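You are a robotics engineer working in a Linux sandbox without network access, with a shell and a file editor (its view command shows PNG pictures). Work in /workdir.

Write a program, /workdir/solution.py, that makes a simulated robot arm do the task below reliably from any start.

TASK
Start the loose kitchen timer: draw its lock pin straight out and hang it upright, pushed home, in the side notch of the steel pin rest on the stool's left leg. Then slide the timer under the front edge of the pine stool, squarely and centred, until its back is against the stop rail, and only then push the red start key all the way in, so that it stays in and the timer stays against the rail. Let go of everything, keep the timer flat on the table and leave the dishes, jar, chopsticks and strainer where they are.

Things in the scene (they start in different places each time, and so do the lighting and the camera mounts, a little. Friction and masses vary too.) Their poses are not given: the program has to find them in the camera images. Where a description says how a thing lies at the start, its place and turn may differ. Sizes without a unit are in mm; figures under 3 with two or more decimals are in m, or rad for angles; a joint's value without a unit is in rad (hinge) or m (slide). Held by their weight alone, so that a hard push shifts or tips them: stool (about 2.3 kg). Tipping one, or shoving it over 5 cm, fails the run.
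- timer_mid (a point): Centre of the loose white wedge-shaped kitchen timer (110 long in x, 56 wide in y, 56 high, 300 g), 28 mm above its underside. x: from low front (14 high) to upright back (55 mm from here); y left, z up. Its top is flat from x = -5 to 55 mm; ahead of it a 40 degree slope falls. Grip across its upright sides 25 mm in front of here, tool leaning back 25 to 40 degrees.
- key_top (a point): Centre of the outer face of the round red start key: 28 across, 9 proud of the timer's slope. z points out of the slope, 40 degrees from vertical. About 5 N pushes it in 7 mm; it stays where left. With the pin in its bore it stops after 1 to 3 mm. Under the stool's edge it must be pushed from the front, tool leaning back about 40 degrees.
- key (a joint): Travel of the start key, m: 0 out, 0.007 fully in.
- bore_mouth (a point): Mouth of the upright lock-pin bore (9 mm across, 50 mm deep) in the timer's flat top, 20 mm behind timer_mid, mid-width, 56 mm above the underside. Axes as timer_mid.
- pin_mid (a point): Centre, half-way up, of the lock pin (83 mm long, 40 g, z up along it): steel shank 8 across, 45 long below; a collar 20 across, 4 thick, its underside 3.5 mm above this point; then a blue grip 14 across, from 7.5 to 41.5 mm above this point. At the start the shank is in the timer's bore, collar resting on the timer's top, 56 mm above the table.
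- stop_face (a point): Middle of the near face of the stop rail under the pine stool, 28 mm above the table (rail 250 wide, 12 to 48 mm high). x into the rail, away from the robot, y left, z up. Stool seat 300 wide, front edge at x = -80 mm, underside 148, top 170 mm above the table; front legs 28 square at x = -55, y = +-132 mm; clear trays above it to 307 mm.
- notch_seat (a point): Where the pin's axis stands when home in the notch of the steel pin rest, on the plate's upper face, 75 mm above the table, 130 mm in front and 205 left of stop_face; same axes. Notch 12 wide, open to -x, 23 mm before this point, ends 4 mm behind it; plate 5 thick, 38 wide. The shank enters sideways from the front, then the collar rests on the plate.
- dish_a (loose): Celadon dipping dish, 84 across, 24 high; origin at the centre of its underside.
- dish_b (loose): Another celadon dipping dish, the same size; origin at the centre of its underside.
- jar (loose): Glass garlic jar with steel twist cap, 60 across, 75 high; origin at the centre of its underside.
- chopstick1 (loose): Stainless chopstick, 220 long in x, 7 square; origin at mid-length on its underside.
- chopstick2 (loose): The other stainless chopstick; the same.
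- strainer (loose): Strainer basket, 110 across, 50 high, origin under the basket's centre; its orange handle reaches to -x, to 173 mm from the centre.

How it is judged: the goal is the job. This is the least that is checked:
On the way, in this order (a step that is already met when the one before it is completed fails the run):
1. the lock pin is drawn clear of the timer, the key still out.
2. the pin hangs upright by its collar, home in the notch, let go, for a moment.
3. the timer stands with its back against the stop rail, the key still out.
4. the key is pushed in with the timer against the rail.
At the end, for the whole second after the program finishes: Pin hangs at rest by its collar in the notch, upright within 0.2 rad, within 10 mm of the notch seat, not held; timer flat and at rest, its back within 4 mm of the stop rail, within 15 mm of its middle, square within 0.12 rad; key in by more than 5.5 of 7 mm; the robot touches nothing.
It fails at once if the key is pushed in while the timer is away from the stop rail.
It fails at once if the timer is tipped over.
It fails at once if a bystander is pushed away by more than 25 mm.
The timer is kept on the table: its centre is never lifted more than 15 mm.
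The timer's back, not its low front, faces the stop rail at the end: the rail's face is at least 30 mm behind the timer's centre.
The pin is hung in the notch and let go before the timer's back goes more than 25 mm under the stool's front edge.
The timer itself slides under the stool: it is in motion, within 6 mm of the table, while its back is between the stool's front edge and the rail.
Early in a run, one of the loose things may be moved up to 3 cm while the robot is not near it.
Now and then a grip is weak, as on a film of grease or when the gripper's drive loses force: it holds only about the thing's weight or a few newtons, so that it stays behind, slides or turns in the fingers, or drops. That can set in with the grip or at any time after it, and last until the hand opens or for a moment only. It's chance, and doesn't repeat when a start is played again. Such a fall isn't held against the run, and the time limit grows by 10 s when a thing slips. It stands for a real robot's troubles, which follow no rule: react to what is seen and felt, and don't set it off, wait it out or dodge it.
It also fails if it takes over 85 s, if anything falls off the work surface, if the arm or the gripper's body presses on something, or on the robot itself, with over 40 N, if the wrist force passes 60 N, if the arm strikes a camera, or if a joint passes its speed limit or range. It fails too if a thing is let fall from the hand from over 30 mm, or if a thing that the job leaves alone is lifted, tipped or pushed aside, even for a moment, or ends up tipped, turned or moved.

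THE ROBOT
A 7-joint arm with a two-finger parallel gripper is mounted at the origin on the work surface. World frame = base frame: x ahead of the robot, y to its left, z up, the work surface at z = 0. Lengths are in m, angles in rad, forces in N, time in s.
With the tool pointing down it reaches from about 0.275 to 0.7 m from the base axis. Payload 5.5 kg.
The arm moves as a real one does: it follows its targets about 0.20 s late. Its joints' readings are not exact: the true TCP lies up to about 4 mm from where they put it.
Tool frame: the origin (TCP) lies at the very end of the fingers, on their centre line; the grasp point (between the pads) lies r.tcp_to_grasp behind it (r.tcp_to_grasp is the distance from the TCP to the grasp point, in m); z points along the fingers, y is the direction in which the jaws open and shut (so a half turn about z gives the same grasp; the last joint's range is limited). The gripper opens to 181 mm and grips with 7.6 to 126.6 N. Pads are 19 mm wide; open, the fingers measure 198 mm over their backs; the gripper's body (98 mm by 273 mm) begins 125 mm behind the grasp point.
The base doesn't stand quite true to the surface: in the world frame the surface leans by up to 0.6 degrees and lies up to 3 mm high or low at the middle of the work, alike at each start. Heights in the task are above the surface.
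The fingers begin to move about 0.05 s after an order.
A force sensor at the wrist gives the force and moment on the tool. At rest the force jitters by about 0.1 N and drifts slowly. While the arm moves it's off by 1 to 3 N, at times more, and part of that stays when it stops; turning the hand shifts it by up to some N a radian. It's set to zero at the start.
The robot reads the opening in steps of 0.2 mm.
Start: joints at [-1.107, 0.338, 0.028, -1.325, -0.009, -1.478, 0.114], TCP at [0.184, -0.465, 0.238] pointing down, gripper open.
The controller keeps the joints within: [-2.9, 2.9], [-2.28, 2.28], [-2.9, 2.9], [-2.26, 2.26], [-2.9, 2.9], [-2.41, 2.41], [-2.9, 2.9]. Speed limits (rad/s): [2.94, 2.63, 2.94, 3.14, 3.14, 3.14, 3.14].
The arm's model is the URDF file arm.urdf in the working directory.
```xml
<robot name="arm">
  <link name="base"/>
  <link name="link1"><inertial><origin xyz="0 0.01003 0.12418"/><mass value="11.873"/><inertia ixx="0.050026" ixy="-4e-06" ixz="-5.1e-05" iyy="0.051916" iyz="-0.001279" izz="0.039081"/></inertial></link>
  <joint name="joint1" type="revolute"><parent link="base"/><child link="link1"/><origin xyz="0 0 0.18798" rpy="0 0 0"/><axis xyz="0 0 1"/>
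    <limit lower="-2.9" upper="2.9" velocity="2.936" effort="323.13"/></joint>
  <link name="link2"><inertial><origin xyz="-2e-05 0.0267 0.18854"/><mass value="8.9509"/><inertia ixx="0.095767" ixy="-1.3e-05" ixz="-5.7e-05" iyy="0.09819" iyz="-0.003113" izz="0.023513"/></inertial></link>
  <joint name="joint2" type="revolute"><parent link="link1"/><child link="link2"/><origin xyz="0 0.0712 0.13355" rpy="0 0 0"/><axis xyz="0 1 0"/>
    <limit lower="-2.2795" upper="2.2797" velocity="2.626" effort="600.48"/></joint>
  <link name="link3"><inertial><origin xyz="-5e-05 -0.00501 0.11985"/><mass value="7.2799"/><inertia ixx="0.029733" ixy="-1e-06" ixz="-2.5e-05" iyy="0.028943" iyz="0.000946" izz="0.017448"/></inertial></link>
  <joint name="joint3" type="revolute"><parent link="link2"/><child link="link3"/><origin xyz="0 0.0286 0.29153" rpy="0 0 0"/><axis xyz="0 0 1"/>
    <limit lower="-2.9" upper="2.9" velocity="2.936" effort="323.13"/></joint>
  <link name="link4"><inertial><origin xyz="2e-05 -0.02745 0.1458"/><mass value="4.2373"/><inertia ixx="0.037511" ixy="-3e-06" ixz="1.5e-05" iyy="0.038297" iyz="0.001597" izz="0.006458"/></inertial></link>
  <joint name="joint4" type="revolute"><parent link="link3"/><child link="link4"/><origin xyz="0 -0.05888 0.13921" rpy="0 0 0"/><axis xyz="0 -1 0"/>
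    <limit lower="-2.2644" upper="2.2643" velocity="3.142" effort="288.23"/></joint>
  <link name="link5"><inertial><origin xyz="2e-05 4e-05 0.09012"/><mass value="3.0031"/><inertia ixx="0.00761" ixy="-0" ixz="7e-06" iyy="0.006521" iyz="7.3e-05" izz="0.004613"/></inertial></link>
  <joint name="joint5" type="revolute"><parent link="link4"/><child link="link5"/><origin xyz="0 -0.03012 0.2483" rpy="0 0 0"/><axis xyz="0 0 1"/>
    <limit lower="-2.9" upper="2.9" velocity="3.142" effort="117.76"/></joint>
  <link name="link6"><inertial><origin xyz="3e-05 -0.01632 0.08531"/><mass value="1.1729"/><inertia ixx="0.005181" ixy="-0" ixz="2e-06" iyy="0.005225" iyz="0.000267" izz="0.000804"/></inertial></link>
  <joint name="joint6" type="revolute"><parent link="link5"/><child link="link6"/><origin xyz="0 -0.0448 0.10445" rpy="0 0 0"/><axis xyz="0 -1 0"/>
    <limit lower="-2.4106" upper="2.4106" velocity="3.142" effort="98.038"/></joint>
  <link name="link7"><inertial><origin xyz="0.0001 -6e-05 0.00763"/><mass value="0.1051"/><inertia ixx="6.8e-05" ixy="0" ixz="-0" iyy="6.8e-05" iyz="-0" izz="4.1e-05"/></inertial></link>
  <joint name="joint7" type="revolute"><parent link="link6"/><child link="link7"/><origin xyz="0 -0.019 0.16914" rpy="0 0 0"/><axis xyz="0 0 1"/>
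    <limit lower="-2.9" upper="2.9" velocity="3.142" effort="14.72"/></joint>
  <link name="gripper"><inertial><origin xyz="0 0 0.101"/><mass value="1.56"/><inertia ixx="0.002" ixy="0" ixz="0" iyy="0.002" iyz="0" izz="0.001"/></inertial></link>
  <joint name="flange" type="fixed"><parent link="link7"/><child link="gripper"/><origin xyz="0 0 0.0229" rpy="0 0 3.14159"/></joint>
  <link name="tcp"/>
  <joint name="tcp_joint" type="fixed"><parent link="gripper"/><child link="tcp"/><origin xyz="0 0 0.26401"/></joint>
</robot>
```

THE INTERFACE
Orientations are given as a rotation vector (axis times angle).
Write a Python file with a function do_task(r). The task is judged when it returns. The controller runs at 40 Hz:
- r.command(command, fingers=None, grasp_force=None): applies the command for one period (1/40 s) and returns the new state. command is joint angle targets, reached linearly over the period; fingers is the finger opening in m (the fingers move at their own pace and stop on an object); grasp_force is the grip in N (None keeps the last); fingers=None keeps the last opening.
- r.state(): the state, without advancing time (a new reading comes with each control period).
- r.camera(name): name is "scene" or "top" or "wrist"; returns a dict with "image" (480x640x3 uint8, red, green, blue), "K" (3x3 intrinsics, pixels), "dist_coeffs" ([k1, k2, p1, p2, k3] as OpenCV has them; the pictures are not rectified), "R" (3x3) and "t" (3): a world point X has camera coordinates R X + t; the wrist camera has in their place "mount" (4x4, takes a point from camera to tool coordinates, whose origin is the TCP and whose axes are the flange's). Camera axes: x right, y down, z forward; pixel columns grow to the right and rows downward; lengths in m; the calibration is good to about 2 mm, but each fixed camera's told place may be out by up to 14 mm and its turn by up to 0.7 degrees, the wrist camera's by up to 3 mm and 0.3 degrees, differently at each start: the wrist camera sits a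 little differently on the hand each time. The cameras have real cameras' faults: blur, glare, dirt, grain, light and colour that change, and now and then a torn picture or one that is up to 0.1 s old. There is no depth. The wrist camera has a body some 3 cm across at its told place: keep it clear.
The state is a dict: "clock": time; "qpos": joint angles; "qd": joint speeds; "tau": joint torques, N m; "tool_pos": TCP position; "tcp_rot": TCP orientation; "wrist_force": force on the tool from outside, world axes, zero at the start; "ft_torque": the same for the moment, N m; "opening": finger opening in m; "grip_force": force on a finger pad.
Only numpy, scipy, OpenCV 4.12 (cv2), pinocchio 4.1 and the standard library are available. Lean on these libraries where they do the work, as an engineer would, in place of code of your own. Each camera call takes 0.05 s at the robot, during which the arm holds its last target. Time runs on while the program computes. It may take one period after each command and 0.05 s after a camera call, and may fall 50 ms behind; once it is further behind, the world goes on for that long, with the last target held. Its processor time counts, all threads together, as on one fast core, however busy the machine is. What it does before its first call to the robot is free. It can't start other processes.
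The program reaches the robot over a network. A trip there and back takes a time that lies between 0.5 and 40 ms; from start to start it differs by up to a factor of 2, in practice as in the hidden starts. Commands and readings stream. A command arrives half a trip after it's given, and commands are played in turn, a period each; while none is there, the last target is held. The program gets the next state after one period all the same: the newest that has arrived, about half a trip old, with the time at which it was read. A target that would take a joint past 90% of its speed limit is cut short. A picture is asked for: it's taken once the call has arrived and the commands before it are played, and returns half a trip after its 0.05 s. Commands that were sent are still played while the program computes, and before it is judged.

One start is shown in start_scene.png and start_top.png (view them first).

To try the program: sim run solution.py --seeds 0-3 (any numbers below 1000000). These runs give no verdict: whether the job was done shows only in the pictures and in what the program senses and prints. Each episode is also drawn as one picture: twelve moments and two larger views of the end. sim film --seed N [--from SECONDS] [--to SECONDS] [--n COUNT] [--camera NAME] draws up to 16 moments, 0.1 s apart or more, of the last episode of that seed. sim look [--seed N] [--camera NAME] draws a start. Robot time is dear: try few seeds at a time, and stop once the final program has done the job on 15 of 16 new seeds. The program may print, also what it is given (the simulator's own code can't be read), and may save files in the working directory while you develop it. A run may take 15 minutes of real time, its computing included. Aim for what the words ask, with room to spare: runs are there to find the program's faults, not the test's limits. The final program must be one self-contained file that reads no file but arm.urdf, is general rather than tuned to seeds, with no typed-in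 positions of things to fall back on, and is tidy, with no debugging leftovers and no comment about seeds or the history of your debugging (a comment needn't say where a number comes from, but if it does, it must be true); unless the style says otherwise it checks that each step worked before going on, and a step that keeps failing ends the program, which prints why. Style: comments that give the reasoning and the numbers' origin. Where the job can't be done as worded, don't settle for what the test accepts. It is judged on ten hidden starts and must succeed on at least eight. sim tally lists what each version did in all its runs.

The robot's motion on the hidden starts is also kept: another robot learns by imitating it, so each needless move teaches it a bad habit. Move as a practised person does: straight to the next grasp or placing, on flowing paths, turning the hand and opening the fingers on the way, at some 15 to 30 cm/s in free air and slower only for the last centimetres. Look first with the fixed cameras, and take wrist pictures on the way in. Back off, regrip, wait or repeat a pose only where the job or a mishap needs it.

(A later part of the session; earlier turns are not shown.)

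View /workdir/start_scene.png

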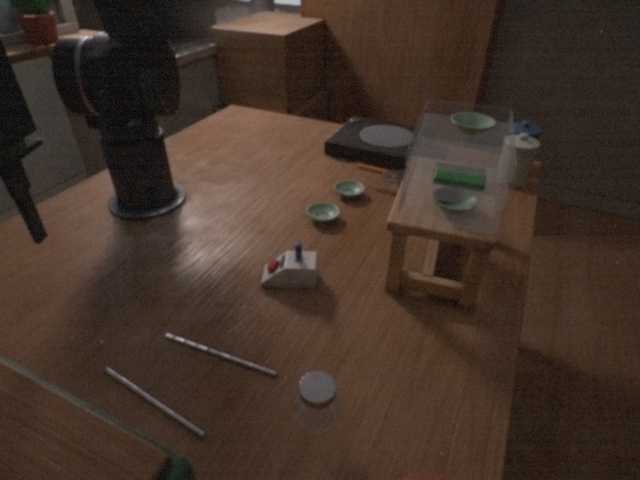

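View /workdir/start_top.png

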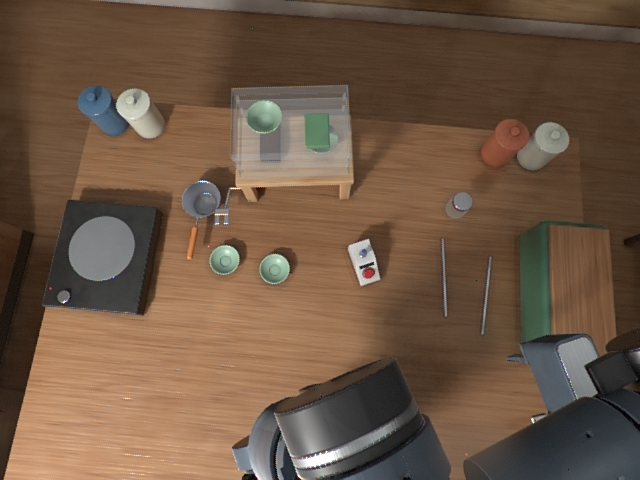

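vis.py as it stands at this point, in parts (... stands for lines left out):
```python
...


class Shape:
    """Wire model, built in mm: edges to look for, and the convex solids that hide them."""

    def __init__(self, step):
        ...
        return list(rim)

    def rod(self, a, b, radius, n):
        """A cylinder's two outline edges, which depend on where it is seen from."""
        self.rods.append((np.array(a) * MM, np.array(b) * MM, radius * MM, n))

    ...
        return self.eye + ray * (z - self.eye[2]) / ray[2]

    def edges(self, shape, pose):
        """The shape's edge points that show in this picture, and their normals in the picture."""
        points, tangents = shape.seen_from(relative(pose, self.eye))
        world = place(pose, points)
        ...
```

```bash
cd /workdir; cat > solution.py <<'E'
"""Start the kitchen timer: hang up its lock pin, slide it against the stool's rail, push its key.

Things are found by fitting wire models to the edges in the pictures: roughly with the fixed
cameras, then to a millimetre or two with the wrist camera on the way in. The last millimetres
to each stop are found by feel. Models are typed in mm; all else is in m, rad, N and s.
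A thing's pose is (x, y, z, yaw), z being the table's height there. The stool's origin is on the
table below stop_face, the timer's on the table below timer_mid.
"""
from collections import deque
from itertools import product

import cv2
import numpy as np
import pinocchio as pin
from scipy.interpolate import BSpline
from scipy.spatial import ConvexHull
from scipy.spatial.transform import Rotation

cv2.setNumThreads(1)    # all threads' processor time counts against the clock

MM = 1e-3
DT = 1 / 40
UP = np.array([0.0, 0.0, 1.0])
TRIES = 4               # attempts at a step before the program gives up


class Failure(Exception):
    """The job cannot go on; the message says why."""


class Mishap(Exception):
    """An attempt went wrong in a way that another attempt may mend."""


def rot_z(angle):
    return pin.rpy.rpyToMatrix(0.0, 0.0, float(angle))


def place(pose, local):
    """World position of points given in a thing's frame."""
    return pose[:3] + np.asarray(local, float) @ rot_z(pose[3]).T


def relative(pose, world):
    """World points in a thing's frame."""
    return (np.asarray(world, float) - pose[:3]) @ rot_z(pose[3])


# ---------------------------------------------------------------------------------------------
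# Models. Sizes are the task's, but for those marked as measured from camera pictures.

class Shape:
    """Wire model, built in mm: edges to look for, and the convex solids that hide them."""

    def __init__(self, step=5):
        self.step, self.points, self.tangents, self.solids, self.rods = step, [], [], [], []

    def line(self, a, b, step=None):
        a, b = np.array(a, float), np.array(b, float)
        length = np.linalg.norm(b - a)
        n = max(1, round(length / (step or self.step)))
        self.points += list((a + np.outer((np.arange(n) + 0.5) / n, b - a)) * MM)
        self.tangents += [(b - a) / length] * n

    def loop(self, corners, step=None):
        for a, b in zip(corners, np.roll(corners, -1, 0)):
            self.line(a, b, step)

    def solid(self, corners):
        planes = ConvexHull(np.array(corners, float) * MM).equations
        self.solids.append(np.unique(planes.round(7), axis=0))

    def prism(self, profile, y0, y1, step=None):
        ends = [[(x, y, z) for x, z in profile] for y in (y0, y1)]
        self.solid(ends[0] + ends[1])
        for end in ends:
            self.loop(end, step)
        for a, b in zip(*ends):
            self.line(a, b, step)

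    def box(self, xs, ys, zs, step=None):
        self.prism([(xs[0], zs[0]), (xs[1], zs[0]), (xs[1], zs[1]), (xs[0], zs[1])], *ys, step)

    def ring(self, centre, radius, n, u=(1, 0, 0)):
        """A circle in the plane of u and y; returns its points."""
        angle = np.arange(n)[:, None] * 2 * np.pi / n
        u, v = np.array(u, float), np.array([0.0, 1.0, 0.0])
        rim = np.array(centre) + radius * (np.cos(angle) * u + np.sin(angle) * v)
        self.points += list(rim * MM)
        self.tangents += list(np.cos(angle) * v - np.sin(angle) * u)
        return list(rim)

    def rod(self, a, b, radius, n):
        """A cylinder's two outline edges, which depend on where it is seen from."""
        self.rods.append((np.array(a) * MM, np.array(b) * MM, radius * MM, n))

    def seen_from(self, eye):
        points, tangents = list(self.points), list(self.tangents)
        for a, b, radius, n in self.rods:
            side = np.cross(b - a, eye - a)
            side *= radius / np.linalg.norm(side)
            for share in (np.arange(n) + 0.5) / n:
                points += [a + share * (b - a) + side, a + share * (b - a) - side]
                tangents += [(b - a) / np.linalg.norm(b - a)] * 2
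        points, tangents = np.array(points), np.array(tangents)
        shown = ~self.hides(points, eye)
        return points[shown], tangents[shown]

    def hides(self, points, eye):
        """Clip the sight lines against each solid, shrunk a little so that its own edges show."""
        hidden = np.zeros(len(points), bool)
        for planes in self.solids:
            start = points @ planes[:, :3].T + planes[:, 3] + 0.2 * MM
            rate = (eye - points) @ planes[:, :3].T + 1e-12
            cut = -start / rate
            hidden |= np.where(rate < 0, cut, 0).max(1).clip(0) < np.where(rate > 0, cut, 1).min(1)
        return hidden


SLOPE = np.radians(40)
KEY_AXIS = np.array([-np.sin(SLOPE), 0, np.cos(SLOPE)])
UP_SLOPE = np.array([np.cos(SLOPE), 0, np.sin(SLOPE)])


def on_slope(down, y=0, proud=0):
    """Point (mm) of the timer's slope, `down` from its upper edge."""
    return np.array([-5, y, 56]) - down * UP_SLOPE + proud * KEY_AXIS


def timer_shape(with_pin):
    s = Shape(6)
    s.prism([(-55, 0), (55, 0), (55, 56), (-5, 56), (-55, 14)], -28, 28)
    # Measured: the key's place on the slope, the bezel round it and the dark display above it.
    s.solid(s.ring(on_slope(31, 0, 9), 14, 20, UP_SLOPE) + Shape().ring(on_slope(31), 14, 12, UP_SLOPE))
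    s.ring(on_slope(31, 0, 1), 17.2, 20, UP_SLOPE)
    s.loop([on_slope(5, -20.5), on_slope(5, 20.5), on_slope(14, 20.5), on_slope(14, -20.5)], 4)
    if with_pin:
        s.solid(s.ring((20, 0, 94), 7, 10) + Shape().ring((20, 0, 60), 7, 8))
        s.rod((20, 0, 60), (20, 0, 94), 7, 3)
        s.ring((20, 0, 60), 10, 10)
    return s


def add_plate(s):
    """The pin rest's forked plate; its rear edge is measured."""
    s.loop([(-153, 186, 75), (-153, 199, 75), (-126, 199, 75), (-126, 211, 75), (-153, 211, 75),
            (-153, 224, 75), (-111, 224, 75), (-111, 186, 75)], 3.5)
    return s


def stool_shape():
    """The seat's depth, the rear legs, the side bars and the rail's thickness are measured."""
    s = Shape(14)
    s.box((-80, 110), (-150, 150), (148, 170))
    s.box((0, 20), (-124, 124), (12, 48))
    for y in (-132, 132):
        s.box((-69, -41), (y - 14, y + 14), (0, 148), 9)
        s.box((77, 105), (y - 14, y + 14), (0, 148))
        s.box((-41, 77), (y - 8, y + 8), (14, 48))
    return add_plate(s)


def dish_shape():
    s = Shape()
    s.ring((0, 0, 24), 42, 48)
    return s


def fingers_shape(opening):
    """Outline of the wide-open fingers in the tool frame, measured."""
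    s, half = Shape(3), opening / MM / 2
    for side in (-1, 1):
        s.line((7, side * half, 0), (-9, side * half, 0), 1.5)
        s.line((-9.2, side * half, -2), (-9.2, side * half, -56))
        s.line((9.5, side * (half + 7.8), -2), (9.5, side * (half + 10.6), -54))
        s.line((9.5, side * (half + 4), 0), (9.5, side * (half + 7.5), 0), 1)
    return s


def hand_shape(opening):
    """What the fingers hide from the wrist camera, with 2 mm to spare, in the tool frame."""
    s, half = Shape(), opening / MM / 2
    inner = half - 2 if half > 10 else -2       # a narrow gap holds the pin, or nothing to see
    for side in (-1, 1):
        s.solid(list(product((-12, 12), (side * inner, side * (half + 12)), (2, -60))))
        s.solid(list(product((-15, 15), (side * inner, side * (half + 24)), (-55, -120))))
    return s


TIMER, TIMER_WITH_PIN = timer_shape(False), timer_shape(True)
STOOL, PLATE, DISH = stool_shape(), add_plate(Shape()), dish_shape()

KEY_TOP = on_slope(31, 0, 9) * MM
BORE = np.array([20, 0, 56]) * MM           # on the timer
NOTCH = np.array([-130, 205, 75]) * MM      # on the stool
HOME = -55 * MM                             # the timer's centre, with its back on the rail
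PIN_TOP = 38 * MM                           # above the collar's underside


# ---------------------------------------------------------------------------------------------
# Seeing

class View:
    """One undistorted picture, the camera's pose (world to camera) and the colour gradients."""

    FAINT = 30      # squared gradient, in units of the picture's median, that half counts as an edge

    def __init__(self, shot, camera, tool=None, opening=None):
        self.K, self.R, self.t = shot["K"], camera.rotation.copy(), camera.translation.copy()
        self.eye = -self.R.T @ self.t
        self.tool, self.hand = tool, None if tool is None else hand_shape(opening)
        self.rows = 475 if tool is None else 345    # below this the wrist camera sees the gripper
        self.image = shot["image"]
        if np.any(shot["dist_coeffs"]):
            self.image = cv2.undistort(self.image, self.K, shot["dist_coeffs"])
        # The square root evens out the grain. Brightness, red-blue and green-magenta are each
        # scaled by their median gradient, so that dim, bright and noisy pictures are alike.
        smooth = cv2.GaussianBlur(self.image.astype(np.float32), (0, 0), 1.0)
        mix = np.array([[1, 1, 1], [1, 0, -1], [-1, 2, -1]], np.float32) / 3
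        self.colour = cv2.transform(cv2.sqrt(smooth + 4), mix)
        self.gx = cv2.Sobel(self.colour, cv2.CV_32F, 1, 0)
        self.gy = cv2.Sobel(self.colour, cv2.CV_32F, 0, 1)
        rough = np.hypot(self.gx[:345:7, ::7], self.gy[:345:7, ::7]).reshape(-1, 3)
        self.gain = (1 / (np.median(rough, 0) + 0.03)).astype(np.float32)
        self.directions = None

    def pixels(self, world):
        c = (world @ self.R.T + self.t) @ self.K.T
        return c[..., :2] / c[..., 2:]

    def edges(self, shape, pose):
        """The shape's edge points that show in this picture, and their normals in the picture."""
        points, tangents = shape.seen_from(relative(pose, self.eye))
        world = place(pose, points)
        at = self.pixels(world)
        along = self.pixels(place(pose, points + tangents * MM)) - at
        shown = (at > 5).all(1) & (at < (635, self.rows)).all(1)
        if self.hand is not None:
            origin, R = self.tool.translation, self.tool.rotation
            shown &= ~self.hand.hides((world - origin) @ R, (self.eye - origin) @ R)
        normals = along[:, ::-1] * (1, -1) / np.linalg.norm(along, axis=1, keepdims=True)
        return points[shown], normals[shown]

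    def search(self, shape, centre, reach, step, turns=(0.0,)):
        """Poses on a grid round centre, best first by how well their edges lie along the picture's."""
        if self.directions is None:     # per pixel (cos 2a, sin 2a) of the gradient, faded if faint
            xx, yy, xy = (cv2.transform(a * b, self.gain[None] ** 2) for a, b in
                          ((self.gx, self.gx), (self.gy, self.gy), (self.gx, self.gy)))
            total = xx + yy + self.FAINT
            self.directions = cv2.merge([(xx - yy) / total, 2 * xy / total])
        step_pixels = step * self.K[0, 0] / np.linalg.norm(self.eye - centre[:3])
        field = cv2.GaussianBlur(self.directions, (0, 0), max(1.0, 0.6 * step_pixels))
        xs, ys = (np.arange(-round(r / step), round(r / step) + 1) * step for r in reach)
        shifts = np.stack(np.meshgrid(xs, ys, [0.0], [0.0]), -1).reshape(-1, 4)
        P = self.K @ self.R
        moved = (shifts[:, :3] @ P.T).astype(np.float32)
        poses, scores = [], []
        for turn in turns:
            pose = centre + (0, 0, 0, turn)
            points, n = self.edges(shape, pose)
            poses.append(pose + shifts)
            if len(points) < 12:
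                scores.append(np.zeros(len(shifts)))
                continue
            base = (place(pose, points) @ P.T + self.K @ self.t).astype(np.float32)
            u, v, w = (moved[:, i, None] + base[:, i] for i in range(3))
            found = cv2.remap(field, u / w, v / w, cv2.INTER_LINEAR).reshape(len(shifts), -1)
            wanted = np.c_[n[:, 0] ** 2 - n[:, 1] ** 2, 2 * n[:, 0] * n[:, 1]].astype(np.float32)
            scores.append(found @ wanted.ravel() / len(points))
        return np.concatenate(poses)[np.argsort(-np.concatenate(scores))]

    def nearest_edges(self, at, normals, reach):
        """Pixels along each normal to the best edge of that direction, and how clear it is (0 to 1)."""
        s = np.arange(-reach - 1, reach + 1.01, 0.5)
        grid = (at[:, None] + s[:, None] * normals[:, None]).astype(np.float32)
        gx, gy = (cv2.remap(g, grid, None, cv2.INTER_LINEAR) * self.gain for g in (self.gx, self.gy))
        nx, ny = normals[:, 0, None, None], normals[:, 1, None, None]
        power = np.sqrt(((gx * nx + gy * ny) ** 2 - (gx * ny - gy * nx) ** 2).sum(2).clip(0))
        left, mid, right = power[:, :-2], power[:, 1:-1], power[:, 2:]
        peaks = np.where((mid >= left) & (mid > right), mid, 0)
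        best = (peaks * np.exp(-0.5 * (s[1:-1] / reach) ** 2)).argmax(1)
        left, mid, right, peak = (a[np.arange(len(at)), best] for a in (left, mid, right, peaks))
        between = (0.25 * (right - left) / (2 * mid - left - right + 1e-6)).clip(-0.5, 0.5)
        return s[1:-1][best] + between, peak ** 2 / (peak ** 2 + self.FAINT)

    def fit(self, shape, start, sigma, reaches=(5, 3, 2, 2)):
        """Robust Gauss-Newton fit, held to start within sigma: the pose and the share of edges met."""
        pose, stiffness = np.array(start, float), np.array(sigma) ** -2
        points, normals = self.edges(shape, pose)
        if len(points) < 12:
            return pose, 0.0
        for reach in reaches:
            at = self.pixels(place(pose, points))
            J = np.array([((self.pixels(place(pose + d, points)) - at) * normals).sum(1) / 1e-5
                          for d in np.eye(4) * 1e-5]).T
            offset, clear = self.nearest_edges(at, normals, reach)
            change = np.zeros(4)
            for _ in range(4):
                # Neighbours on one edge err alike, so each point counts as 2 pixels uncertain.
                weighted = J.T * clear / 4 / (1 + ((offset - J @ change) / (0.35 * reach)) ** 2) ** 2
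                change = np.linalg.solve(weighted @ J + np.diag(stiffness),
                                         weighted @ offset + (start - pose) * stiffness)
            pose += change
        return pose, float(np.mean(clear * (abs(offset - J @ change) < 1.2)))

    def locate(self, shape, guess, reach, turns=(0.0,), height=3 * MM):
        """Search within reach of a guess, then fit, letting the height differ by about `height`."""
        start = self.search(shape, guess, (reach, reach), min(4 * MM, reach / 4), turns)[0]
        return self.fit(shape, start, (10 * MM, 10 * MM, height, 0.05))

    def blueness(self, world):
        """How much bluer than the picture's median (the table) it is at a point."""
        def measure(rgb):
            return np.log((rgb[2] + 10) / (rgb[0] + rgb[1] + 20))
        patch = cv2.getRectSubPix(self.image, (7, 7), tuple(map(float, self.pixels(world))))
        table = np.median(self.image[:self.rows:9, ::9].reshape(-1, 3), 0)
        return measure(patch.mean((0, 1))) - measure(table)


# ---------------------------------------------------------------------------------------------
# Moving

# Joint 3 is held here, the elbow swung aside. With the tool leaning back this keeps the elbow
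# off its limit near the base and the wrist off its singularity near the stool.
SWING = -0.9
JOINT_RANGE = np.array([2.9, 2.28, 2.9, 2.26, 2.9, 2.41, 2.9]) - 0.02
JOINT_STEP = 2.3 * DT       # just under 90% of the slowest joint's speed limit
SETTLE = 0.3                # the arm's lag, and a little more


def tool_rotation(yaw, lean):
    """Jaws level, camera side toward yaw, the hand leaning back from there."""
    return pin.rpy.rpyToMatrix(0.0, -float(lean), float(yaw)) @ np.diag([1.0, -1.0, -1.0])


def ease(u):
    """Share of a stroke done at share u of its time: cosine ramps round a steady fifth."""
    u, ramp = min(max(u, 0.0), 1.0), 0.4
    if u > 0.5:
        return 1 - ease(1 - u)
    if u > ramp:
        return (u - ramp / 2) / (1 - ramp)
    return (u - ramp / np.pi * np.sin(np.pi * u / ramp)) / 2 / (1 - ramp)


class Stroke:
    """A displacement along a path of hand poses, eased in and out."""

    def __init__(self, path, speed, least):
        self.path = path - path[0]
        steps = np.diff(path, axis=0)
        # Time at full pace: the TCP at `speed`, or the hand turning at 1 rad/s.
        pace = np.maximum(np.linalg.norm(steps[:, :3], axis=1) / speed, abs(steps[:, 3:]).max(1)) + 1e-9
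        self.shares = np.r_[0, np.cumsum(pace)] / pace.sum()
        self.span = max(least, pace.sum() / 0.6)    # 0.6 is the mean of ease's pace over its peak
        self.end = None

    def at(self, time):
        share = ease(1 - (self.end - time) / self.span)
        return np.array([np.interp(share, self.shares, column) for column in self.path.T])


class Arm:
    """Streams the hand pose (x, y, z, yaw, lean, joint 3) as a sum of overlapping strokes.

    Overlap rounds the corners and lets a correction join a move that is under way.
    """

    def __init__(self, r):
        self.model = pin.buildModelFromUrdf("arm.urdf")
        self.data = self.model.createData()
        self.tcp = self.model.getFrameId("tcp")
        self.r, self.state = r, r.state()
        self.history = deque([self.state], maxlen=40)
        self.q = np.array(self.state["qpos"])
        R = Rotation.from_rotvec(self.state["tcp_rot"]).as_matrix()
        self.origin = np.r_[self.position, np.arctan2(R[1, 0], R[0, 0]), np.arcsin(R[2, 0]), self.q[2]]
        self.strokes, self.time = [], 0.0
        self.fingers, self.grip = None, None

    def forward(self, q):
        pin.framesForwardKinematics(self.model, self.data, q)
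        return self.data.oMf[self.tcp].copy()

    def solve(self, pose, q):
        """Joint angles near q for a hand pose, or None if there are none within the joints' range."""
        goal = pin.SE3(tool_rotation(pose[3], pose[4]), pose[:3])
        q, free = q.copy(), [0, 1, 3, 4, 5, 6]
        q[2] = pose[5]
        for _ in range(15):
            error = pin.log6(self.forward(q).actInv(goal)).vector
            if abs(error).max() < 1e-6:
                return q if (abs(q) < JOINT_RANGE).all() else None
            J = pin.computeFrameJacobian(self.model, self.data, q, self.tcp, pin.LOCAL)[:, free]
            q[free] += np.linalg.solve(J.T @ J + 1e-6 * np.eye(6), J.T @ error).clip(-0.3, 0.3)
        return None

    @property
    def position(self):
        return np.array(self.state["tool_pos"])

    @property
    def opening(self):
        return self.state["opening"]

    @property
    def velocity(self):
        before = self.history[max(-3, -len(self.history))]
        return (self.position - before["tool_pos"]) / max(DT, self.state["clock"] - before["clock"])

    def force(self, periods=2):
        return np.mean([s["wrist_force"] for s in list(self.history)[-periods:]], 0)

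    @property
    def goal(self):
        return self.origin + sum(s.path[-1] for s in self.strokes)

    @property
    def target(self):
        return self.origin + sum(s.at(self.time) for s in self.strokes)

    @property
    def left(self):
        """Time until the last stroke has been sent."""
        return max((s.end for s in self.strokes), default=self.time) - self.time

    def follow(self, path, speed=0.28, blend=0.0, least=0.35):
        """Add a stroke that starts `blend` before the others end, or at once if that is past."""
        stroke = Stroke(np.array(path), speed, least)
        stroke.end = self.time + max(0.0, self.left - blend) + stroke.span
        self.strokes.append(stroke)

    def move(self, position, yaw=None, lean=None, **timing):
        goal = self.goal
        angles = goal[3] if yaw is None else yaw, goal[4] if lean is None else lean, SWING
        self.follow([goal, np.r_[position, angles]], **timing)

    def correct(self, shift, turn=0.0):
        """Shift everything that is planned, starting now."""
        self.follow([np.zeros(6), np.r_[shift, turn, 0, 0]], speed=0.12, blend=np.inf, least=0.3)

    def step(self, pace=1.0):
        self.time += DT * pace
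        q = self.solve(self.target, self.q)
        if q is None or abs(q - self.q).max() > JOINT_STEP:
            raise Failure(f"the arm cannot follow its path at {self.target.round(3)}")
        self.q, self.state = q, self.r.command(q, self.fingers, self.grip)
        self.history.append(self.state)
        self.origin = self.origin + sum(s.path[-1] for s in self.strokes if s.end <= self.time)
        self.strokes = [s for s in self.strokes if s.end > self.time]

    def run(self, left=0.0, until=lambda: False):
        """Play on to `left` before the strokes' end (negative: after it); True if `until` came first."""
        end = self.time + self.left - left
        while self.time < end - 1e-9:
            self.step()
            if until():
                return True
        return False

    def wait(self, until, limit):
        """Play on for up to `limit`; True once `until` holds."""
        return until() or self.run(self.left - limit, until)

    def brake(self):
        """Come to rest smoothly along the path, and forget the rest of it."""
        if self.strokes:
            for pace in np.linspace(0.85, 0.1, 6):
                self.step(pace)
        self.origin, self.strokes = self.target, []

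    def stay(self):
        """After a slow touch: take the target back to where the lagging arm is."""
        self.origin, self.strokes = np.r_[self.position, self.target[3:]], []

    def shoot(self, name):
        """A picture, and the tool's pose when it was taken, 0.05 s before the reading that follows."""
        shot = self.r.camera(name)
        self.state = self.r.state()
        self.history.append(self.state)
        clocks = [s["clock"] for s in self.history]
        joints = np.array([s["qpos"] for s in self.history]).T
        return shot, self.forward(np.array([np.interp(clocks[-1] - 0.05, clocks, j) for j in joints]))


# ---------------------------------------------------------------------------------------------
# Keeping clear

# Points of the gripper's body (98 by 273, from 136.5 behind the TCP) and of the wrist camera.
HAND_POINTS = np.array(list(product((-49, 49), np.linspace(-136.5, 136.5, 7), (-136.5, -220)))
                       + list(product((62, 97), (-39, -3), (-225, -261)))) * MM


def hand_clearance(stool, poses):
    """Least gap, over hand poses, between the hand's body and the stool with its trays."""
    poses = np.atleast_2d(poses)
    turned = Rotation.from_euler("ZY", poses[:, 3:5] * (1, -1)).as_matrix()
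    p = relative(stool, poses[:, None, :3] + (HAND_POINTS * (1, -1, -1)) @ turned.transpose(0, 2, 1))
    return np.max([-80 * MM - p[..., 0], abs(p[..., 1]) - 150 * MM, p[..., 2] - 307 * MM], 0).min()


def slide_path(start, end, discs, cost):
    """Timer poses (x, y, yaw) in the stool's frame, from start to `end` on the stool's centre line.

    Of a family of splines that finish with a straight, square run, take the shortest that keeps
    off the discs (x, y, radius) and adds no `cost`.
    """
    def gaps(path):
        c, s = np.cos(path[:, 2:]), np.sin(path[:, 2:])
        dx, dy = discs[:, 0] - path[:, :1], discs[:, 1] - path[:, 1:2]
        along, across = c * dx + s * dy, c * dy - s * dx
        half_width = np.where(along < 10 * MM, 38 * MM, 28 * MM)    # the fingers widen its front
        return np.hypot((abs(along) - 55 * MM).clip(0), (abs(across) - half_width).clip(0)) - discs[:, 2]

    u, finish = np.linspace(0, 1, 40), np.array([end, 0, 0])
    if abs(start[1]) < 6 * MM and abs(start[2]) < 0.06:
        return start + np.outer(u, finish - start)
    wanted = np.minimum(18 * MM, gaps(start[None])[0])
    options = []
    # With its centre at -135 mm the timer's back is at the seat's edge: best be square by then.
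    for square_from, ahead, share in product((-135, -115, -95), (-60, -35, -15, 10, 40, 70), (0.0, 0.35, 0.7)):
        via = start * (1, 1 - share, 0.7 * (1 - share)) + (ahead * MM, 0, 0)
        corners = [start, via, ((square_from - 12) * MM, 0, 0), ((square_from + 12) * MM, 0, 0), finish]
        path = BSpline([0, 0, 0, 1 / 3, 2 / 3, 1, 1, 1], np.array(corners), 2)(u)
        steps = np.diff(path[:, :2], axis=0)
        bends = np.diff(np.unwrap(np.arctan2(steps[:, 1], steps[:, 0])))
        options.append((np.linalg.norm(steps, axis=1).sum() + 0.01 * abs(bends).sum()
                        + 0.8 * (square_from + 135) * MM + 10 * (wanted - gaps(path)).max().clip(0), path))
    options.sort(key=lambda option: option[0])
    return min(options[:12], key=lambda option: option[0] + cost(option[1]))[1]


# ---------------------------------------------------------------------------------------------
# The job

LEAN = np.radians(28)       # keeps the gripper's body 15 mm off the seat with the timer at the rail
PIN_GRASP = 23 * MM         # above the collar's underside: the leaning pads clear the collar by 4 mm
TIMER_GRASP = np.array([-25, 0, 23]) * MM   # the sides are 39 high here; the pads end 8 above the table
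PIN_FORCE, TIMER_FORCE = 15.0, 15.0         # ample, yet a hard stop slips the grip before it does harm
TIMER_OPENING = 74 * MM                     # 9 mm spare a side, as a dish may stand close by


class Job:
    def __init__(self, r):
        self.arm, self.pad = Arm(r), r.tcp_to_grasp
        self.mount = None
        self.timer = self.stool = None
        self.dishes = []        # [pose, how far off it may be]

    # Looking ---------------------------------------------------------------------------------

    def fixed_view(self, name):
        shot = self.arm.shoot(name)[0]
        return View(shot, pin.SE3(shot["R"], shot["t"]))

    def wrist_view(self):
        shot, tool = self.arm.shoot("wrist")
        return View(shot, (tool * self.mount).inverse(), tool, self.arm.opening)

    def survey(self):
        """Find timer, stool and dishes from above; the side camera helps out where glare hides one."""
        wanted = [("timer", TIMER_WITH_PIN, (0.52, -0.05), (0.15, 0.3), np.arange(-5, 6) * 0.14, 0.4),
                  ("stool", STOOL, (0.72, 0.0), (0.12, 0.2), np.arange(-6, 7) * 0.04, 0.2)]
        best = {name: (None, 0.0) for name, *_ in wanted}
        for camera in ("top", "scene", "top", "scene"):
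            view = self.fixed_view(camera)
            for name, shape, middle, reach, turns, enough in wanted:
                if best[name][1] < enough:
                    start = view.search(shape, np.r_[middle, 0, 0], reach, 7 * MM, turns)[0]
                    found = view.fit(shape, start, (20 * MM, 20 * MM, MM, 0.2), (3, 2, 2))
                    best[name] = max(best[name], found, key=lambda f: f[1])
            if not self.dishes and camera == "top":
                self.find_dishes(view)
            if all(best[name][1] >= enough for name, *_, enough in wanted):
                break
        for name, *_, enough in wanted:
            if best[name][1] < 0.6 * enough:
                raise Failure(f"the fixed cameras do not show the {name}")
        self.timer, self.stool = best["timer"][0], best["stool"][0]
        print("survey", best, self.dishes)

    def find_dishes(self, view):
        poses = view.search(DISH, np.array([0.47, 0.1, 0, 0]), (0.15, 0.3), 5 * MM)
        for _ in range(2):
            pose, share = view.fit(DISH, poses[0], (10 * MM, 10 * MM, MM, 0.01), (2, 2))
            if share > 0.4:
                self.dishes.append([pose, 20 * MM])
            poses = poses[np.linalg.norm(poses[:, :2] - pose[:2], axis=1) > 70 * MM]

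    def update_dishes(self, view):
        """The top camera may be 25 mm out, and a dish may have been moved by 30 mm since."""
        for dish in self.dishes:
            pose, share = view.locate(DISH, np.r_[dish[0][:2], self.timer[2], 0], 50 * MM, height=MM)
            if share > 0.6 and len(view.edges(DISH, pose)[0]) >= 16:
                dish[:] = pose, 0.0
        print("dishes", self.dishes)

    def calibrate(self):
        """Correct the wrist camera's told place by where it sees the open fingers."""
        shape = fingers_shape(self.arm.opening)
        for _ in range(TRIES):
            shot = self.arm.shoot("wrist")[0]
            told = pin.SE3(shot["mount"])
            view = View(shot, told.inverse())
            start = view.search(shape, np.zeros(4), (6 * MM, 6 * MM), MM)[0]
            offset, share = view.fit(shape, start, (3 * MM, 3 * MM, 3 * MM, 0.005))
            if share > 0.45:
                self.mount = pin.SE3(rot_z(offset[3]), offset[:3]).actInv(told)
                print("mount", offset, share)
                return
        raise Failure("the wrist camera does not show the fingers")

    def sight(self, name, shape, guess, reach, turns=(0.0,), enough=0.3):
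        """A thing's pose from the wrist camera, and the view; a bad picture is taken again."""
        for attempt in range(TRIES):
            view = self.wrist_view()
            pose, share = view.locate(shape, guess, reach, turns)
            print(f"{self.arm.state['clock']:.2f} {name}", (pose * 1e3).round(1), ((pose - guess) * 1e3).round(1), round(share, 2), (self.arm.velocity * 1e3).round())
            if share >= enough * (1 - 0.1 * attempt):
                return pose, view
            self.arm.run(self.arm.left - 0.12)
        raise Mishap(f"the wrist camera does not show the {name} where it should be")

    def straighten(self, yaw):
        """Go on until the hand no longer drifts sideways: then a late picture misleads only lengthwise."""
        self.arm.wait(lambda: abs(self.arm.velocity @ rot_z(yaw)[:, 1]) < 0.008, 0.6)

    # The hand --------------------------------------------------------------------------------

    def tcp_for(self, grasp_point, yaw, lean):
        return grasp_point + self.pad * tool_rotation(yaw, lean)[:, 2]

    def close_on(self, name, width, force):
        arm = self.arm
        arm.fingers, arm.grip = 0.0, force
        arm.wait(lambda: arm.state["grip_force"] > 0.6 * force or arm.opening < width - 5 * MM, 0.8)
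        print(f"{arm.state['clock']:.2f} closed", arm.opening, arm.state["grip_force"], arm.force())
        if abs(arm.opening - width) > 3 * MM:
            raise Mishap(f"the fingers did not close on the {name}")

    def open_to(self, opening, clear):
        """Open, and wait only until the fingers are `clear` apart."""
        self.arm.fingers = opening
        self.arm.wait(lambda: self.arm.opening > clear, 0.8)

    def touch(self, direction, distance, speed, force, base):
        """Creep on until the wrist feels `force` more than `base` against the direction of travel."""
        arm = self.arm
        for _ in range(round(distance / speed / DT)):
            arm.origin[:3] += direction * speed * DT
            arm.step()
            if (base - arm.force()) @ direction > force:
                return True
        return arm.run(-SETTLE, lambda: (base - arm.force()) @ direction > force)

    # The pin ---------------------------------------------------------------------------------

    def draw_pin(self):
        """Grip the round pin with the hand already square to the stool, and pull straight up."""
        arm, yaw = self.arm, self.stool[3]
        back = -tool_rotation(yaw, LEAN / 2)[:, 2]      # near the camera's line of sight to the pin

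        def grasp():
            return self.tcp_for(place(self.timer, BORE + PIN_GRASP * UP), yaw, LEAN)

        arm.fingers = 50 * MM
        arm.move(grasp() + 100 * MM * back, yaw, LEAN, blend=0.3)
        arm.run(0.35)
        aim = grasp()
        self.timer, _ = self.sight("timer", TIMER_WITH_PIN, self.timer, 56 * MM, (-0.1, 0.0, 0.1))
        arm.correct(grasp() - aim)
        arm.move(grasp() + 22 * MM * back, speed=0.15, blend=np.inf)
        arm.run(0.1)
        self.straighten(yaw)
        aim = grasp()
        self.timer, view = self.sight("timer", TIMER_WITH_PIN, self.timer, 16 * MM)
        print("blue", view.blueness(place(self.timer, BORE + PIN_TOP * UP)), view.blueness(place(self.timer, (0.045, 0, 0.056))))
        arm.move(grasp(), speed=0.07, blend=np.inf)
        arm.fingers = 28 * MM
        arm.run(-0.2)
        self.close_on("pin", 14 * MM, PIN_FORCE)
        base = arm.force(4)
        # 45 mm of shank and 15 to spare; the carry may begin in the last 5 mm.
        arm.move(arm.goal[:3] + 60 * MM * UP, speed=0.08)
        if arm.run(0.3, lambda: self.pin_gone() or np.linalg.norm(arm.force() - base) > 12):
            raise Mishap("the pin did not come out of its bore")

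    def pin_gone(self):
        return self.arm.opening < 10 * MM

    def hang_pin(self):
        """Carry the pin to the front of the notch, go in sideways, set it down and push it home."""
        arm = self.arm
        yaw, lean = arm.goal[3:5]

        def at(x, z):
            """TCP for the collar x behind and z above the notch's seat."""
            return self.tcp_for(place(self.stool, NOTCH + (x, 0, z + PIN_GRASP)), yaw, lean)

        def carry(left, until=lambda: False):
            stopped = arm.run(left, lambda: self.pin_gone() or until())
            if self.pin_gone():
                raise Mishap("the pin slipped out of the fingers")
            return stopped

        high = 12 * MM      # the collar's height over the plate as the shank goes in
        arm.move(at(-70 * MM, 36 * MM), blend=0.3)
        carry(0.4)
        aim = at(0, 0)
        self.stool, _ = self.sight("stool", STOOL, np.r_[self.stool[:2], self.timer[2], self.stool[3]], 36 * MM, (-0.02, 0.0, 0.02), 0.15)
        arm.correct(at(0, 0) - aim)
        arm.move(at(-40 * MM, high), speed=0.08, blend=0.3)
        carry(0.1)
        self.straighten(self.stool[3])
        self.stool, view = self.sight("stool", STOOL, self.stool, 16 * MM, enough=0.15)
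        plate, share = view.fit(PLATE, self.stool, (2 * MM, 2 * MM, 0.1 * MM, 1e-4), (3, 2, 2))
        print("plate", (plate - self.stool) * 1e3, share)
        if share > 0.3:
            self.stool = plate
        ahead = rot_z(self.stool[3])[:, 0]
        shift = at(-40 * MM, high) - arm.goal[:3]
        arm.correct(shift)
        base = arm.force(6)
        arm.move(at(-4 * MM, high), speed=0.05, blend=0.3)
        arm.move(at(-3 * MM, 3 * MM), speed=0.03, blend=0.3)
        if carry(0.1, lambda: np.linalg.norm(arm.force() - base) > 5):
            print("bump", arm.force() - base, relative(self.stool, arm.position - at(0, 0) + self.stool[:3]))
            raise Mishap("the pin bumped into the pin rest")
        base = arm.force(6)
        felt = self.touch(-UP, 9 * MM, 0.012, 2.0, base)
        print(f"{arm.state['clock']:.2f} down", felt, (arm.position - at(0, 0)) @ rot_z(self.stool[3]) * 1e3)
        arm.stay()
        arm.origin[2] += 0.5 * MM
        felt = self.touch(ahead, 7 * MM, 0.012, 2.5, base)
        print(f"{arm.state['clock']:.2f} home", felt, (arm.position - at(0, 0)) @ rot_z(self.stool[3]) * 1e3)
        arm.stay()
        self.open_to(40 * MM, 22 * MM)
        arm.move(arm.goal[:3] + 40 * MM * (0.6 * UP - 0.8 * ahead), speed=0.15)
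        arm.run(0.1)
        view = self.wrist_view()
        print("hung", view.blueness(place(self.stool, NOTCH + PIN_TOP * UP)))

    # The timer -------------------------------------------------------------------------------

    def holding(self, timer, lean):
        """Hand pose that grips the timer."""
        return np.r_[self.tcp_for(place(timer, TIMER_GRASP), timer[3], lean), timer[3], lean, SWING]

    def grip_timer(self):
        arm = self.arm
        # Turned askew near the stool, the wide gripper needs more lean to clear the seat.
        leans = LEAN + np.radians([0, 4, 8, 12])
        lean = next((a for a in leans if hand_clearance(self.stool, self.holding(self.timer, a)) > 12 * MM), leans[-1])
        back = -tool_rotation(self.timer[3], lean / 2)[:, 2]
        arm.fingers = TIMER_OPENING
        arm.move(self.holding(self.timer, lean)[:3] + 85 * MM * back, self.timer[3], lean, blend=0.3)
        arm.run(0.45)
        self.update_dishes(self.wrist_view())
        arm.move(self.holding(self.timer, lean)[:3] + 45 * MM * back, speed=0.12, blend=0.35)
        arm.run(0.1)
        self.timer, _ = self.sight("timer", TIMER, self.timer, 16 * MM)
        arm.move(self.holding(self.timer, lean)[:3], self.timer[3], speed=0.1, blend=np.inf)
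        base = arm.force(6)
        if arm.run(-0.2, lambda: np.linalg.norm(arm.force() - base) > 8):
            raise Mishap("a finger bumped into something beside the timer")
        self.close_on("timer", 56 * MM, TIMER_FORCE)
        return lean

    def slide_timer(self):
        arm = self.arm
        lean = self.grip_timer()
        self.timer, view = self.sight("timer", TIMER, self.timer, 8 * MM)
        stool, share = view.locate(STOOL, self.stool, 8 * MM, height=MM)
        print("stool", (stool - self.stool) * 1e3, share)
        stool = self.stool
        hand = arm.goal
        offset = relative(np.r_[self.timer[:3], hand[3]], hand[:3]) * (1, 0, 1)
        centre = hand[:3] - rot_z(hand[3]) @ offset

        def hand_path(path):
            yaws = stool[3] + path[:, 2]
            centres = place(stool, np.c_[path[:, :2], np.zeros(len(path))])[:, :2]
            xy = centres + offset[0] * np.c_[np.cos(yaws), np.sin(yaws)]
            return np.c_[xy, np.full(len(path), hand[2]), yaws, np.tile(hand[4:], (len(path), 1))]

        discs = [(-55 * MM, y * MM, 19 * MM) for y in (-132, 132)]
        discs += [(*relative(stool, pose[:3])[:2], 42 * MM + doubt) for pose, doubt in self.dishes]
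        start = np.r_[relative(stool, centre)[:2], hand[3] - stool[3]]
        path = slide_path(start, HOME - 6 * MM, np.array(discs),
                          lambda p: 10 * max(0.0, 12 * MM - hand_clearance(stool, hand_path(p))))
        print("path", (path[::6] * 1e3).round())
        arm.follow(hand_path(path), speed=0.13)
        base, width = arm.force(4), arm.opening
        ahead = rot_z(stool[3])[:, 0]

        def trouble():
            force = arm.force() - base
            arm.origin[2] += np.clip(force[2] - 1.5, -4, 10) * 0.25 * MM * DT
            return abs(arm.opening - width) > 3 * MM or np.hypot(*force[:2]) > 14

        if arm.run(0.25, trouble):
            raise Mishap("the timer slipped or caught on something")
        view = self.wrist_view()
        guess = np.r_[view.tool.translation - rot_z(stool[3]) @ offset, stool[3]]
        seen, share = view.locate(TIMER, guess, 16 * MM)
        print("in hand", (seen - guess) * 1e3, share)
        arm.run(0.1, trouble)
        felt = self.touch(ahead, 12 * MM, 0.012, 4.0, arm.force(8))
        print(f"{arm.state['clock']:.2f} rail", felt, relative(stool, arm.position - rot_z(stool[3]) @ offset) * 1e3, arm.force() - base)
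        arm.stay()
        self.timer = np.r_[(arm.position - rot_z(stool[3]) @ offset)[:2], self.timer[2], stool[3]]
        if not felt:
            raise Mishap("the timer did not reach the rail")
        self.open_to(TIMER_OPENING, 64 * MM)

    # The key ---------------------------------------------------------------------------------

    def push_key(self):
        arm = self.arm
        out = rot_z(self.timer[3]) @ KEY_AXIS
        arm.move(place(self.timer, KEY_TOP) + 22 * MM * out, self.timer[3], SLOPE, speed=0.15)
        arm.run(-0.1)
        self.timer, view = self.sight("timer", TIMER, self.timer, 8 * MM)
        stool, share = view.locate(STOOL, self.stool, 8 * MM, height=MM)
        print("stool", (stool - self.stool) * 1e3, share, relative(stool, self.timer[:3]) * 1e3)
        arm.fingers = 0.0
        key = place(self.timer, KEY_TOP)
        arm.move(key + 4 * MM * out, speed=0.04, least=0.6)
        arm.run(0.1)
        base = arm.force(6)
        felt = self.touch(-out, 16 * MM, 0.012, 11.0, base)
        print(f"{arm.state['clock']:.2f} key", felt, (key - arm.position) @ out * 1e3, arm.force() - base)
        arm.stay()
        arm.move(key + 50 * MM * out, speed=0.15)
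        arm.run(-SETTLE)
        self.wrist_view()

    def run(self):
        self.calibrate()
        self.survey()
        self.draw_pin()
        self.hang_pin()
        self.slide_timer()
        self.push_key()


def do_task(r):
    try:
        Job(r).run()
    except (Failure, Mishap) as failure:
        print("Stopped:", failure)
E
cat > wrap.py <<'E'

# ---- development wrapper
import pickle as _pk
np.set_printoptions(precision=3,suppress=True,linewidth=200)
_real=do_task
_LOG=dict(steps=[],fits=[],views=[])
class _Proxy:
    def __init__(s,r): s.r=r;s.tcp_to_grasp=r.tcp_to_grasp;s.clock=0;s.key=None
    def state(s): return s.r.state()
    def camera(s,n):
        c=s.r.camera(n)
        if s.key is None and n=='top': s.key='%.5f'%abs(c['t'][1])
        return c
    def command(s,q,f=None,g=None):
        if 'FAULT' in globals(): f,g=FAULT(s.r.state(),f,g)
        st=s.r.command(q,f,g);_LOG['steps'].append((st,q,f));_LOG['clock']=st['clock'];return st
_init=View.__init__
def _i(s,shot,camera,tool=None,opening=None):
    _init(s,shot,camera,tool,opening);s.n=len(_LOG['views']);_LOG['views'].append((_LOG.get('clock',0),shot,camera.homogeneous,None if tool is None else tool.homogeneous,opening))
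View.__init__=_i
_fit=View.fit
def _f(s,shape,*a,**k):
    p,q=_fit(s,shape,*a,**k);_LOG['fits'].append((s.n,next((n for n,v in globals().items() if v is shape),None),p.copy(),q));return p,q
View.fit=_f
def do_task(r):
    p=_Proxy(r)
    try: _real(p)
    finally:
        n='d/run_%s.pkl'%p.key;print('LOG',n);_pk.dump(_LOG,open(n,'wb'))
E
cat > go.sh <<'E'
#!/bin/bash
cat solution.py $2 wrap.py > t.py; sim run t.py --seeds $1 > o.txt 2>&1; cat o.txt
python - <<'P'
import re,os
for b in re.split(r'(?m)^(?=seed \d+:)',open('o.txt').read()):
    m=re.search(r'LOG (\S+)',b)
    if m and os.path.exists(m[1]): os.rename(m[1],'d/run_%s.pkl'%re.match(r'seed (\d+)',b)[1])
P
E
chmod +x go.sh
cat > show.py <<'E'
import sys,pickle,cv2,numpy as np,pinocchio as pin,solution as S
from dev import tile
def load(sd): return pickle.load(open('d/run_%s.pkl'%sd,'rb'))
def view(L,i):
    c,shot,cam,tool,op=L['views'][i];return S.View(shot,pin.SE3(cam),None if tool is None else pin.SE3(tool),op)
def pic(L,i,f=1):
    v=view(L,i);im=v.image[...,::-1].astype(np.float32);im=np.clip(im*max(1,150/np.percentile(im,90)),0,255).astype(np.uint8)
    im=cv2.resize(im,None,fx=f,fy=f,interpolation=cv2.INTER_CUBIC);txt='%d t=%.1f'%(i,L['views'][i][0])
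    for n,name,p,q in L['fits']:
        if n==i and name:
            txt+=' %s %.2f'%(name[:5],q)
            for a in v.pixels(S.place(p,v.edges(getattr(S,name),p)[0])): cv2.circle(im,tuple(int(x) for x in ((a+.5)*f-.5)*16),14,(0,255,0),-1,cv2.LINE_AA,4)
    im=im[:int(380*f)];cv2.putText(im,txt,(5,int(370*f)),0,.5,(0,255,255));return im
if __name__=='__main__':
    L=load(sys.argv[1]);ids=[int(x) for x in sys.argv[2:]] or range(1,len(L['views']))
    tile([pic(L,i,1 if len(ids)>4 else 1.5) for i in ids],3 if len(ids)>4 else 2)
E
cat > trace.py <<'E'
import sys,numpy as np,show,solution as S
from fake import Fake
np.set_printoptions(precision=1,suppress=True,linewidth=200,floatmode='fixed')
L=show.load(sys.argv[1]);a=S.Arm(Fake());t0,t1,k=float(sys.argv[2]),float(sys.argv[3]),int(sys.argv[4])
for s,q,f in [x for x in L['steps'] if t0<=x[0]['clock']<=t1][::k]:
    print('%.2f'%s['clock'],s['tool_pos']*1e3,(a.forward(q).translation-s['tool_pos'])*1e3,'F',s['wrist_force'],'%.1f %.1f'%(s['opening']*1e3,s['grip_force']))
E
mv trace.py tr.py
cat > a9.py <<'E'
# offline kinematic check of the route over the range of layouts
from solution import *;from fake import Fake
np.set_printoptions(precision=2,suppress=True,linewidth=200)
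rng=np.random.default_rng(0);mx=np.zeros(7);mv=np.zeros(7);bad=0;m6=9;cl=9
for i in range(120):
    T=np.array([rng.choice([.42,.45,.5,.6]),rng.uniform(-.27,.06),0,rng.uniform(-.6,.6)]);St=np.array([rng.uniform(.69,.79),rng.uniform(-.1,.1),0,rng.uniform(-.16,.16)])
    if relative(St,T[:3])[0]>-.105: continue
    r=Fake();j=Job(r);a=j.arm;y=St[3]
    try:
        g=j.tcp_for(place(T,BORE+PIN_GRASP*UP),y,LEAN);a.move(g-.1*tool_rotation(y,LEAN/2)[:,2],y,LEAN);a.move(g,speed=.15);a.move(g+.06*UP,speed=.08)
        a.move(place(St,NOTCH+(-.07,0,.05)));a.move(place(St,NOTCH+(0,0,.013)),speed=.05);h=j.holding(T,LEAN);a.move(h[:3]-.085*tool_rotation(T[3],LEAN/2)[:,2],T[3]);a.move(h[:3],speed=.1)
        H=np.r_[place(St,(HOME,0,0)),y];a.move(j.holding(H,LEAN)[:3],y,speed=.13);a.move(place(H,KEY_TOP+.022*KEY_AXIS),y,SLOPE,speed=.15);a.move(place(H,KEY_TOP+.05*KEY_AXIS),speed=.15);a.run()
    except Failure as e: print(T,St,e,a.q);bad+=1;continue
    Q=np.array(r.Q);mx=np.maximum(mx,abs(Q).max(0));mv=np.maximum(mv,abs(np.diff(Q,axis=0)).max(0)*40);m6=min(m6,abs(Q[:,5]).min())
print(bad,mx,mv,m6)
E
python a9.py
```

```text
[ 0.5   0.01  0.   -0.56] [ 0.76 -0.06  0.    0.12] the arm cannot follow its path at [ 0.57  0.1   0.09 -0.09  0.49 -0.9 ] [ 1.02  0.71 -0.9  -1.78  0.75 -0.5  -0.15]
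[ 0.42 -0.09  0.   -0.24] [ 0.73 -0.09  0.   -0.12] the arm cannot follow its path at [ 0.41 -0.11  0.17 -0.16  0.47 -0.87] [ 1.12 -0.25 -0.86 -2.24 -0.58 -0.7   0.77]
[ 0.42 -0.06  0.    0.14] [0.73 0.1  0.   0.15] the arm cannot follow its path at [ 0.42 -0.06  0.15  0.15  0.49 -0.9 ] [ 0.97 -0.07 -0.9  -2.16 -0.01 -0.53 -0.09]
[ 0.45 -0.01  0.   -0.31] [ 0.78 -0.09  0.   -0.05] the arm cannot follow its path at [ 0.46 -0.02  0.13 -0.05  0.49 -0.9 ] [ 1.13  0.18 -0.9  -2.18 -0.03 -0.38  0.34]
[ 0.42 -0.2   0.   -0.49] [ 0.75 -0.04  0.    0.06] the arm cannot follow its path at [ 0.43 -0.12  0.09 -0.38  0.49 -0.9 ] [ 0.92  0.34 -0.9  -2.24  0.2  -0.25  0.3 ]
[ 0.45  0.04  0.   -0.05] [ 0.77 -0.    0.    0.01] the arm cannot follow its path at [ 0.46  0.04  0.12  0.01  0.49 -0.9 ] [ 1.24  0.26 -0.9  -2.17  0.07 -0.35  0.34]
[ 0.42 -0.03  0.    0.51] [ 0.79 -0.1   0.    0.12] the arm cannot follow its path at [ 0.39 -0.07  0.17 -0.03  0.43 -0.79] [ 1.24 -0.44 -0.78 -2.24 -0.65 -0.92  0.82]
[0.42 0.05 0.   0.55] [0.7  0.09 0.   0.12] the arm cannot follow its path at [ 0.36 -0.06  0.18 -0.19  0.37 -0.68] [ 1.21 -0.42 -0.67 -2.21 -0.59 -1.06  1.  ]
[ 0.45 -0.11  0.   -0.32] [ 0.77  0.08  0.   -0.07] the arm cannot follow its path at [ 0.45 -0.05  0.09 -0.29  0.49 -0.9 ] [ 1.12  0.37 -0.9  -2.24  0.08 -0.25  0.53]
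[0.42 0.05 0.   0.07] [ 0.72 -0.05  0.    0.12] the arm cannot follow its path at [ 0.38 -0.05  0.18 -0.13  0.39 -0.72] [ 1.31 -0.45 -0.71 -2.23 -0.64 -1.05  1.03]
[ 0.42  0.    0.   -0.59] [ 0.73 -0.08  0.    0.05] the arm cannot follow its path at [ 0.38 -0.09  0.18 -0.16  0.41 -0.74] [ 1.17 -0.4  -0.73 -2.22 -0.61 -0.96  0.9 ]
[ 0.45  0.06  0.   -0.22] [0.71 0.08 0.   0.1 ] the arm cannot follow its path at [ 0.46  0.05  0.13  0.1   0.49 -0.9 ] [ 1.26  0.2  -0.9  -2.16  0.03 -0.39  0.27]
[0.45 0.05 0.   0.51] [ 0.76  0.07  0.   -0.08] the arm cannot follow its path at [ 0.47  0.06  0.1  -0.08  0.49 -0.9 ] [ 1.28  0.41 -0.9  -2.16  0.2  -0.3   0.39]
[ 0.42 -0.1   0.    0.35] [ 0.7   0.02  0.   -0.1 ] the arm cannot follow its path at [ 0.41 -0.1   0.17 -0.13  0.47 -0.87] [ 1.12 -0.26 -0.87 -2.24 -0.57 -0.69  0.73]
[ 0.45 -0.    0.   -0.01] [ 0.79 -0.06  0.    0.15] the arm cannot follow its path at [ 0.45  0.02  0.09  0.02  0.49 -0.9 ] [ 1.09  0.36 -0.9  -2.16  0.52 -0.31 -0.18]
[ 0.42  0.01  0.   -0.09] [0.79 0.09 0.   0.  ] the arm cannot follow its path at [ 0.38 -0.07  0.18 -0.19  0.41 -0.75] [ 1.28 -0.41 -0.74 -2.23 -0.66 -1.    1.06]
[ 0.45 -0.04  0.    0.39] [ 0.78  0.02  0.   -0.15] the arm cannot follow its path at [ 0.46 -0.04  0.12 -0.15  0.49 -0.9 ] [ 1.1   0.23 -0.9  -2.18 -0.02 -0.36  0.41]
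[ 0.42 -0.03  0.    0.18] [ 0.75 -0.09  0.   -0.08] the arm cannot follow its path at [ 0.39 -0.08  0.17 -0.22  0.43 -0.78] [ 1.25 -0.37 -0.77 -2.24 -0.67 -0.94  1.04]
[ 0.45 -0.04  0.   -0.44] [0.72 0.04 0.   0.13] the arm cannot follow its path at [ 0.44  0.03  0.09 -0.33  0.49 -0.9 ] [ 1.36  0.44 -0.9  -2.23 -0.09 -0.31  0.97]
[ 0.45 -0.03  0.   -0.5 ] [ 0.73  0.    0.   -0.02] the arm cannot follow its path at [ 0.46 -0.04  0.14 -0.02  0.49 -0.9 ] [ 1.03  0.14 -0.9  -2.15  0.05 -0.42  0.14]
[ 0.42 -0.1   0.    0.38] [ 0.71 -0.08  0.    0.02] the arm cannot follow its path at [ 0.42 -0.1   0.15  0.02  0.49 -0.9 ] [ 0.89 -0.03 -0.9  -2.17 -0.02 -0.51 -0.02]
[0.45 0.02 0.   0.53] [ 0.72 -0.1   0.   -0.01] the arm cannot follow its path at [ 0.46  0.03  0.13 -0.01  0.49 -0.9 ] [ 1.25  0.2  -0.9  -2.2  -0.08 -0.37  0.48]
[0.42 0.05 0.   0.48] [0.79 0.02 0.   0.  ] the arm cannot follow its path at [ 0.37 -0.04  0.18 -0.23  0.4  -0.72] [ 1.46 -0.46 -0.71 -2.24 -0.7  -1.13  1.27]
[0.42 0.   0.   0.18] [ 0.71  0.09  0.   -0.02] the arm cannot follow its path at [ 0.38 -0.06  0.18 -0.2   0.41 -0.76] [ 1.35 -0.43 -0.75 -2.24 -0.69 -1.03  1.13]
[ 0.42 -0.1   0.   -0.38] [ 0.72  0.01  0.   -0.11] the arm cannot follow its path at [ 0.42 -0.11  0.15 -0.11  0.49 -0.9 ] [ 0.94 -0.03 -0.9  -2.22 -0.21 -0.47  0.31]
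[ 0.42  0.02  0.   -0.22] [0.74 0.02 0.   0.07] the arm cannot follow its path at [ 0.38 -0.07  0.18 -0.14  0.41 -0.74] [ 1.25 -0.42 -0.73 -2.23 -0.64 -0.99  0.97]
[ 0.45  0.01  0.   -0.28] [0.76 0.01 0.   0.04] the arm cannot follow its path at [ 0.46  0.01  0.13  0.04  0.49 -0.9 ] [ 1.16  0.16 -0.9  -2.17  0.01 -0.4   0.24]
[ 0.42 -0.15  0.   -0.33] [ 0.72  0.09  0.   -0.03] the arm cannot follow its path at [ 0.45 -0.    0.09 -0.24  0.49 -0.9 ] [ 1.23  0.4  -0.9  -2.23  0.07 -0.26  0.6 ]
[ 0.42 -0.14  0.    0.13] [ 0.76  0.03  0.   -0.13] the arm cannot follow its path at [ 0.43 -0.14  0.14 -0.13  0.49 -0.9 ] [ 0.73  0.1  -0.9  -2.13  0.19 -0.47 -0.16]
[ 0.45 -0.03  0.    0.35] [ 0.75 -0.07  0.   -0.13] the arm cannot follow its path at [ 0.46 -0.02  0.12 -0.13  0.49 -0.9 ] [ 1.14  0.24 -0.9  -2.19 -0.03 -0.35  0.45]
[ 0.45 -0.02  0.   -0.46] [ 0.71  0.06  0.   -0.02] the arm cannot follow its path at [ 0.46 -0.03  0.14 -0.02  0.49 -0.9 ] [ 1.08  0.13 -0.9  -2.17 -0.01 -0.42  0.23]
[0.42 0.02 0.   0.12] [ 0.77 -0.06  0.   -0.06] the arm cannot follow its path at [ 0.38 -0.06  0.18 -0.25  0.41 -0.75] [ 1.37 -0.4  -0.74 -2.24 -0.68 -1.05  1.2 ]
[ 0.45  0.02  0.   -0.51] [ 0.69 -0.04  0.   -0.03] the arm cannot follow its path at [ 0.46  0.01  0.13 -0.03  0.49 -0.9 ] [ 1.22  0.2  -0.9  -2.2  -0.08 -0.37  0.46]
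33 [1.54 1.1  0.9  2.21 1.87 1.48 2.33] [1.73 0.83 0.78 0.88 2.22 0.9  2.26] 0.14781372068255655
```

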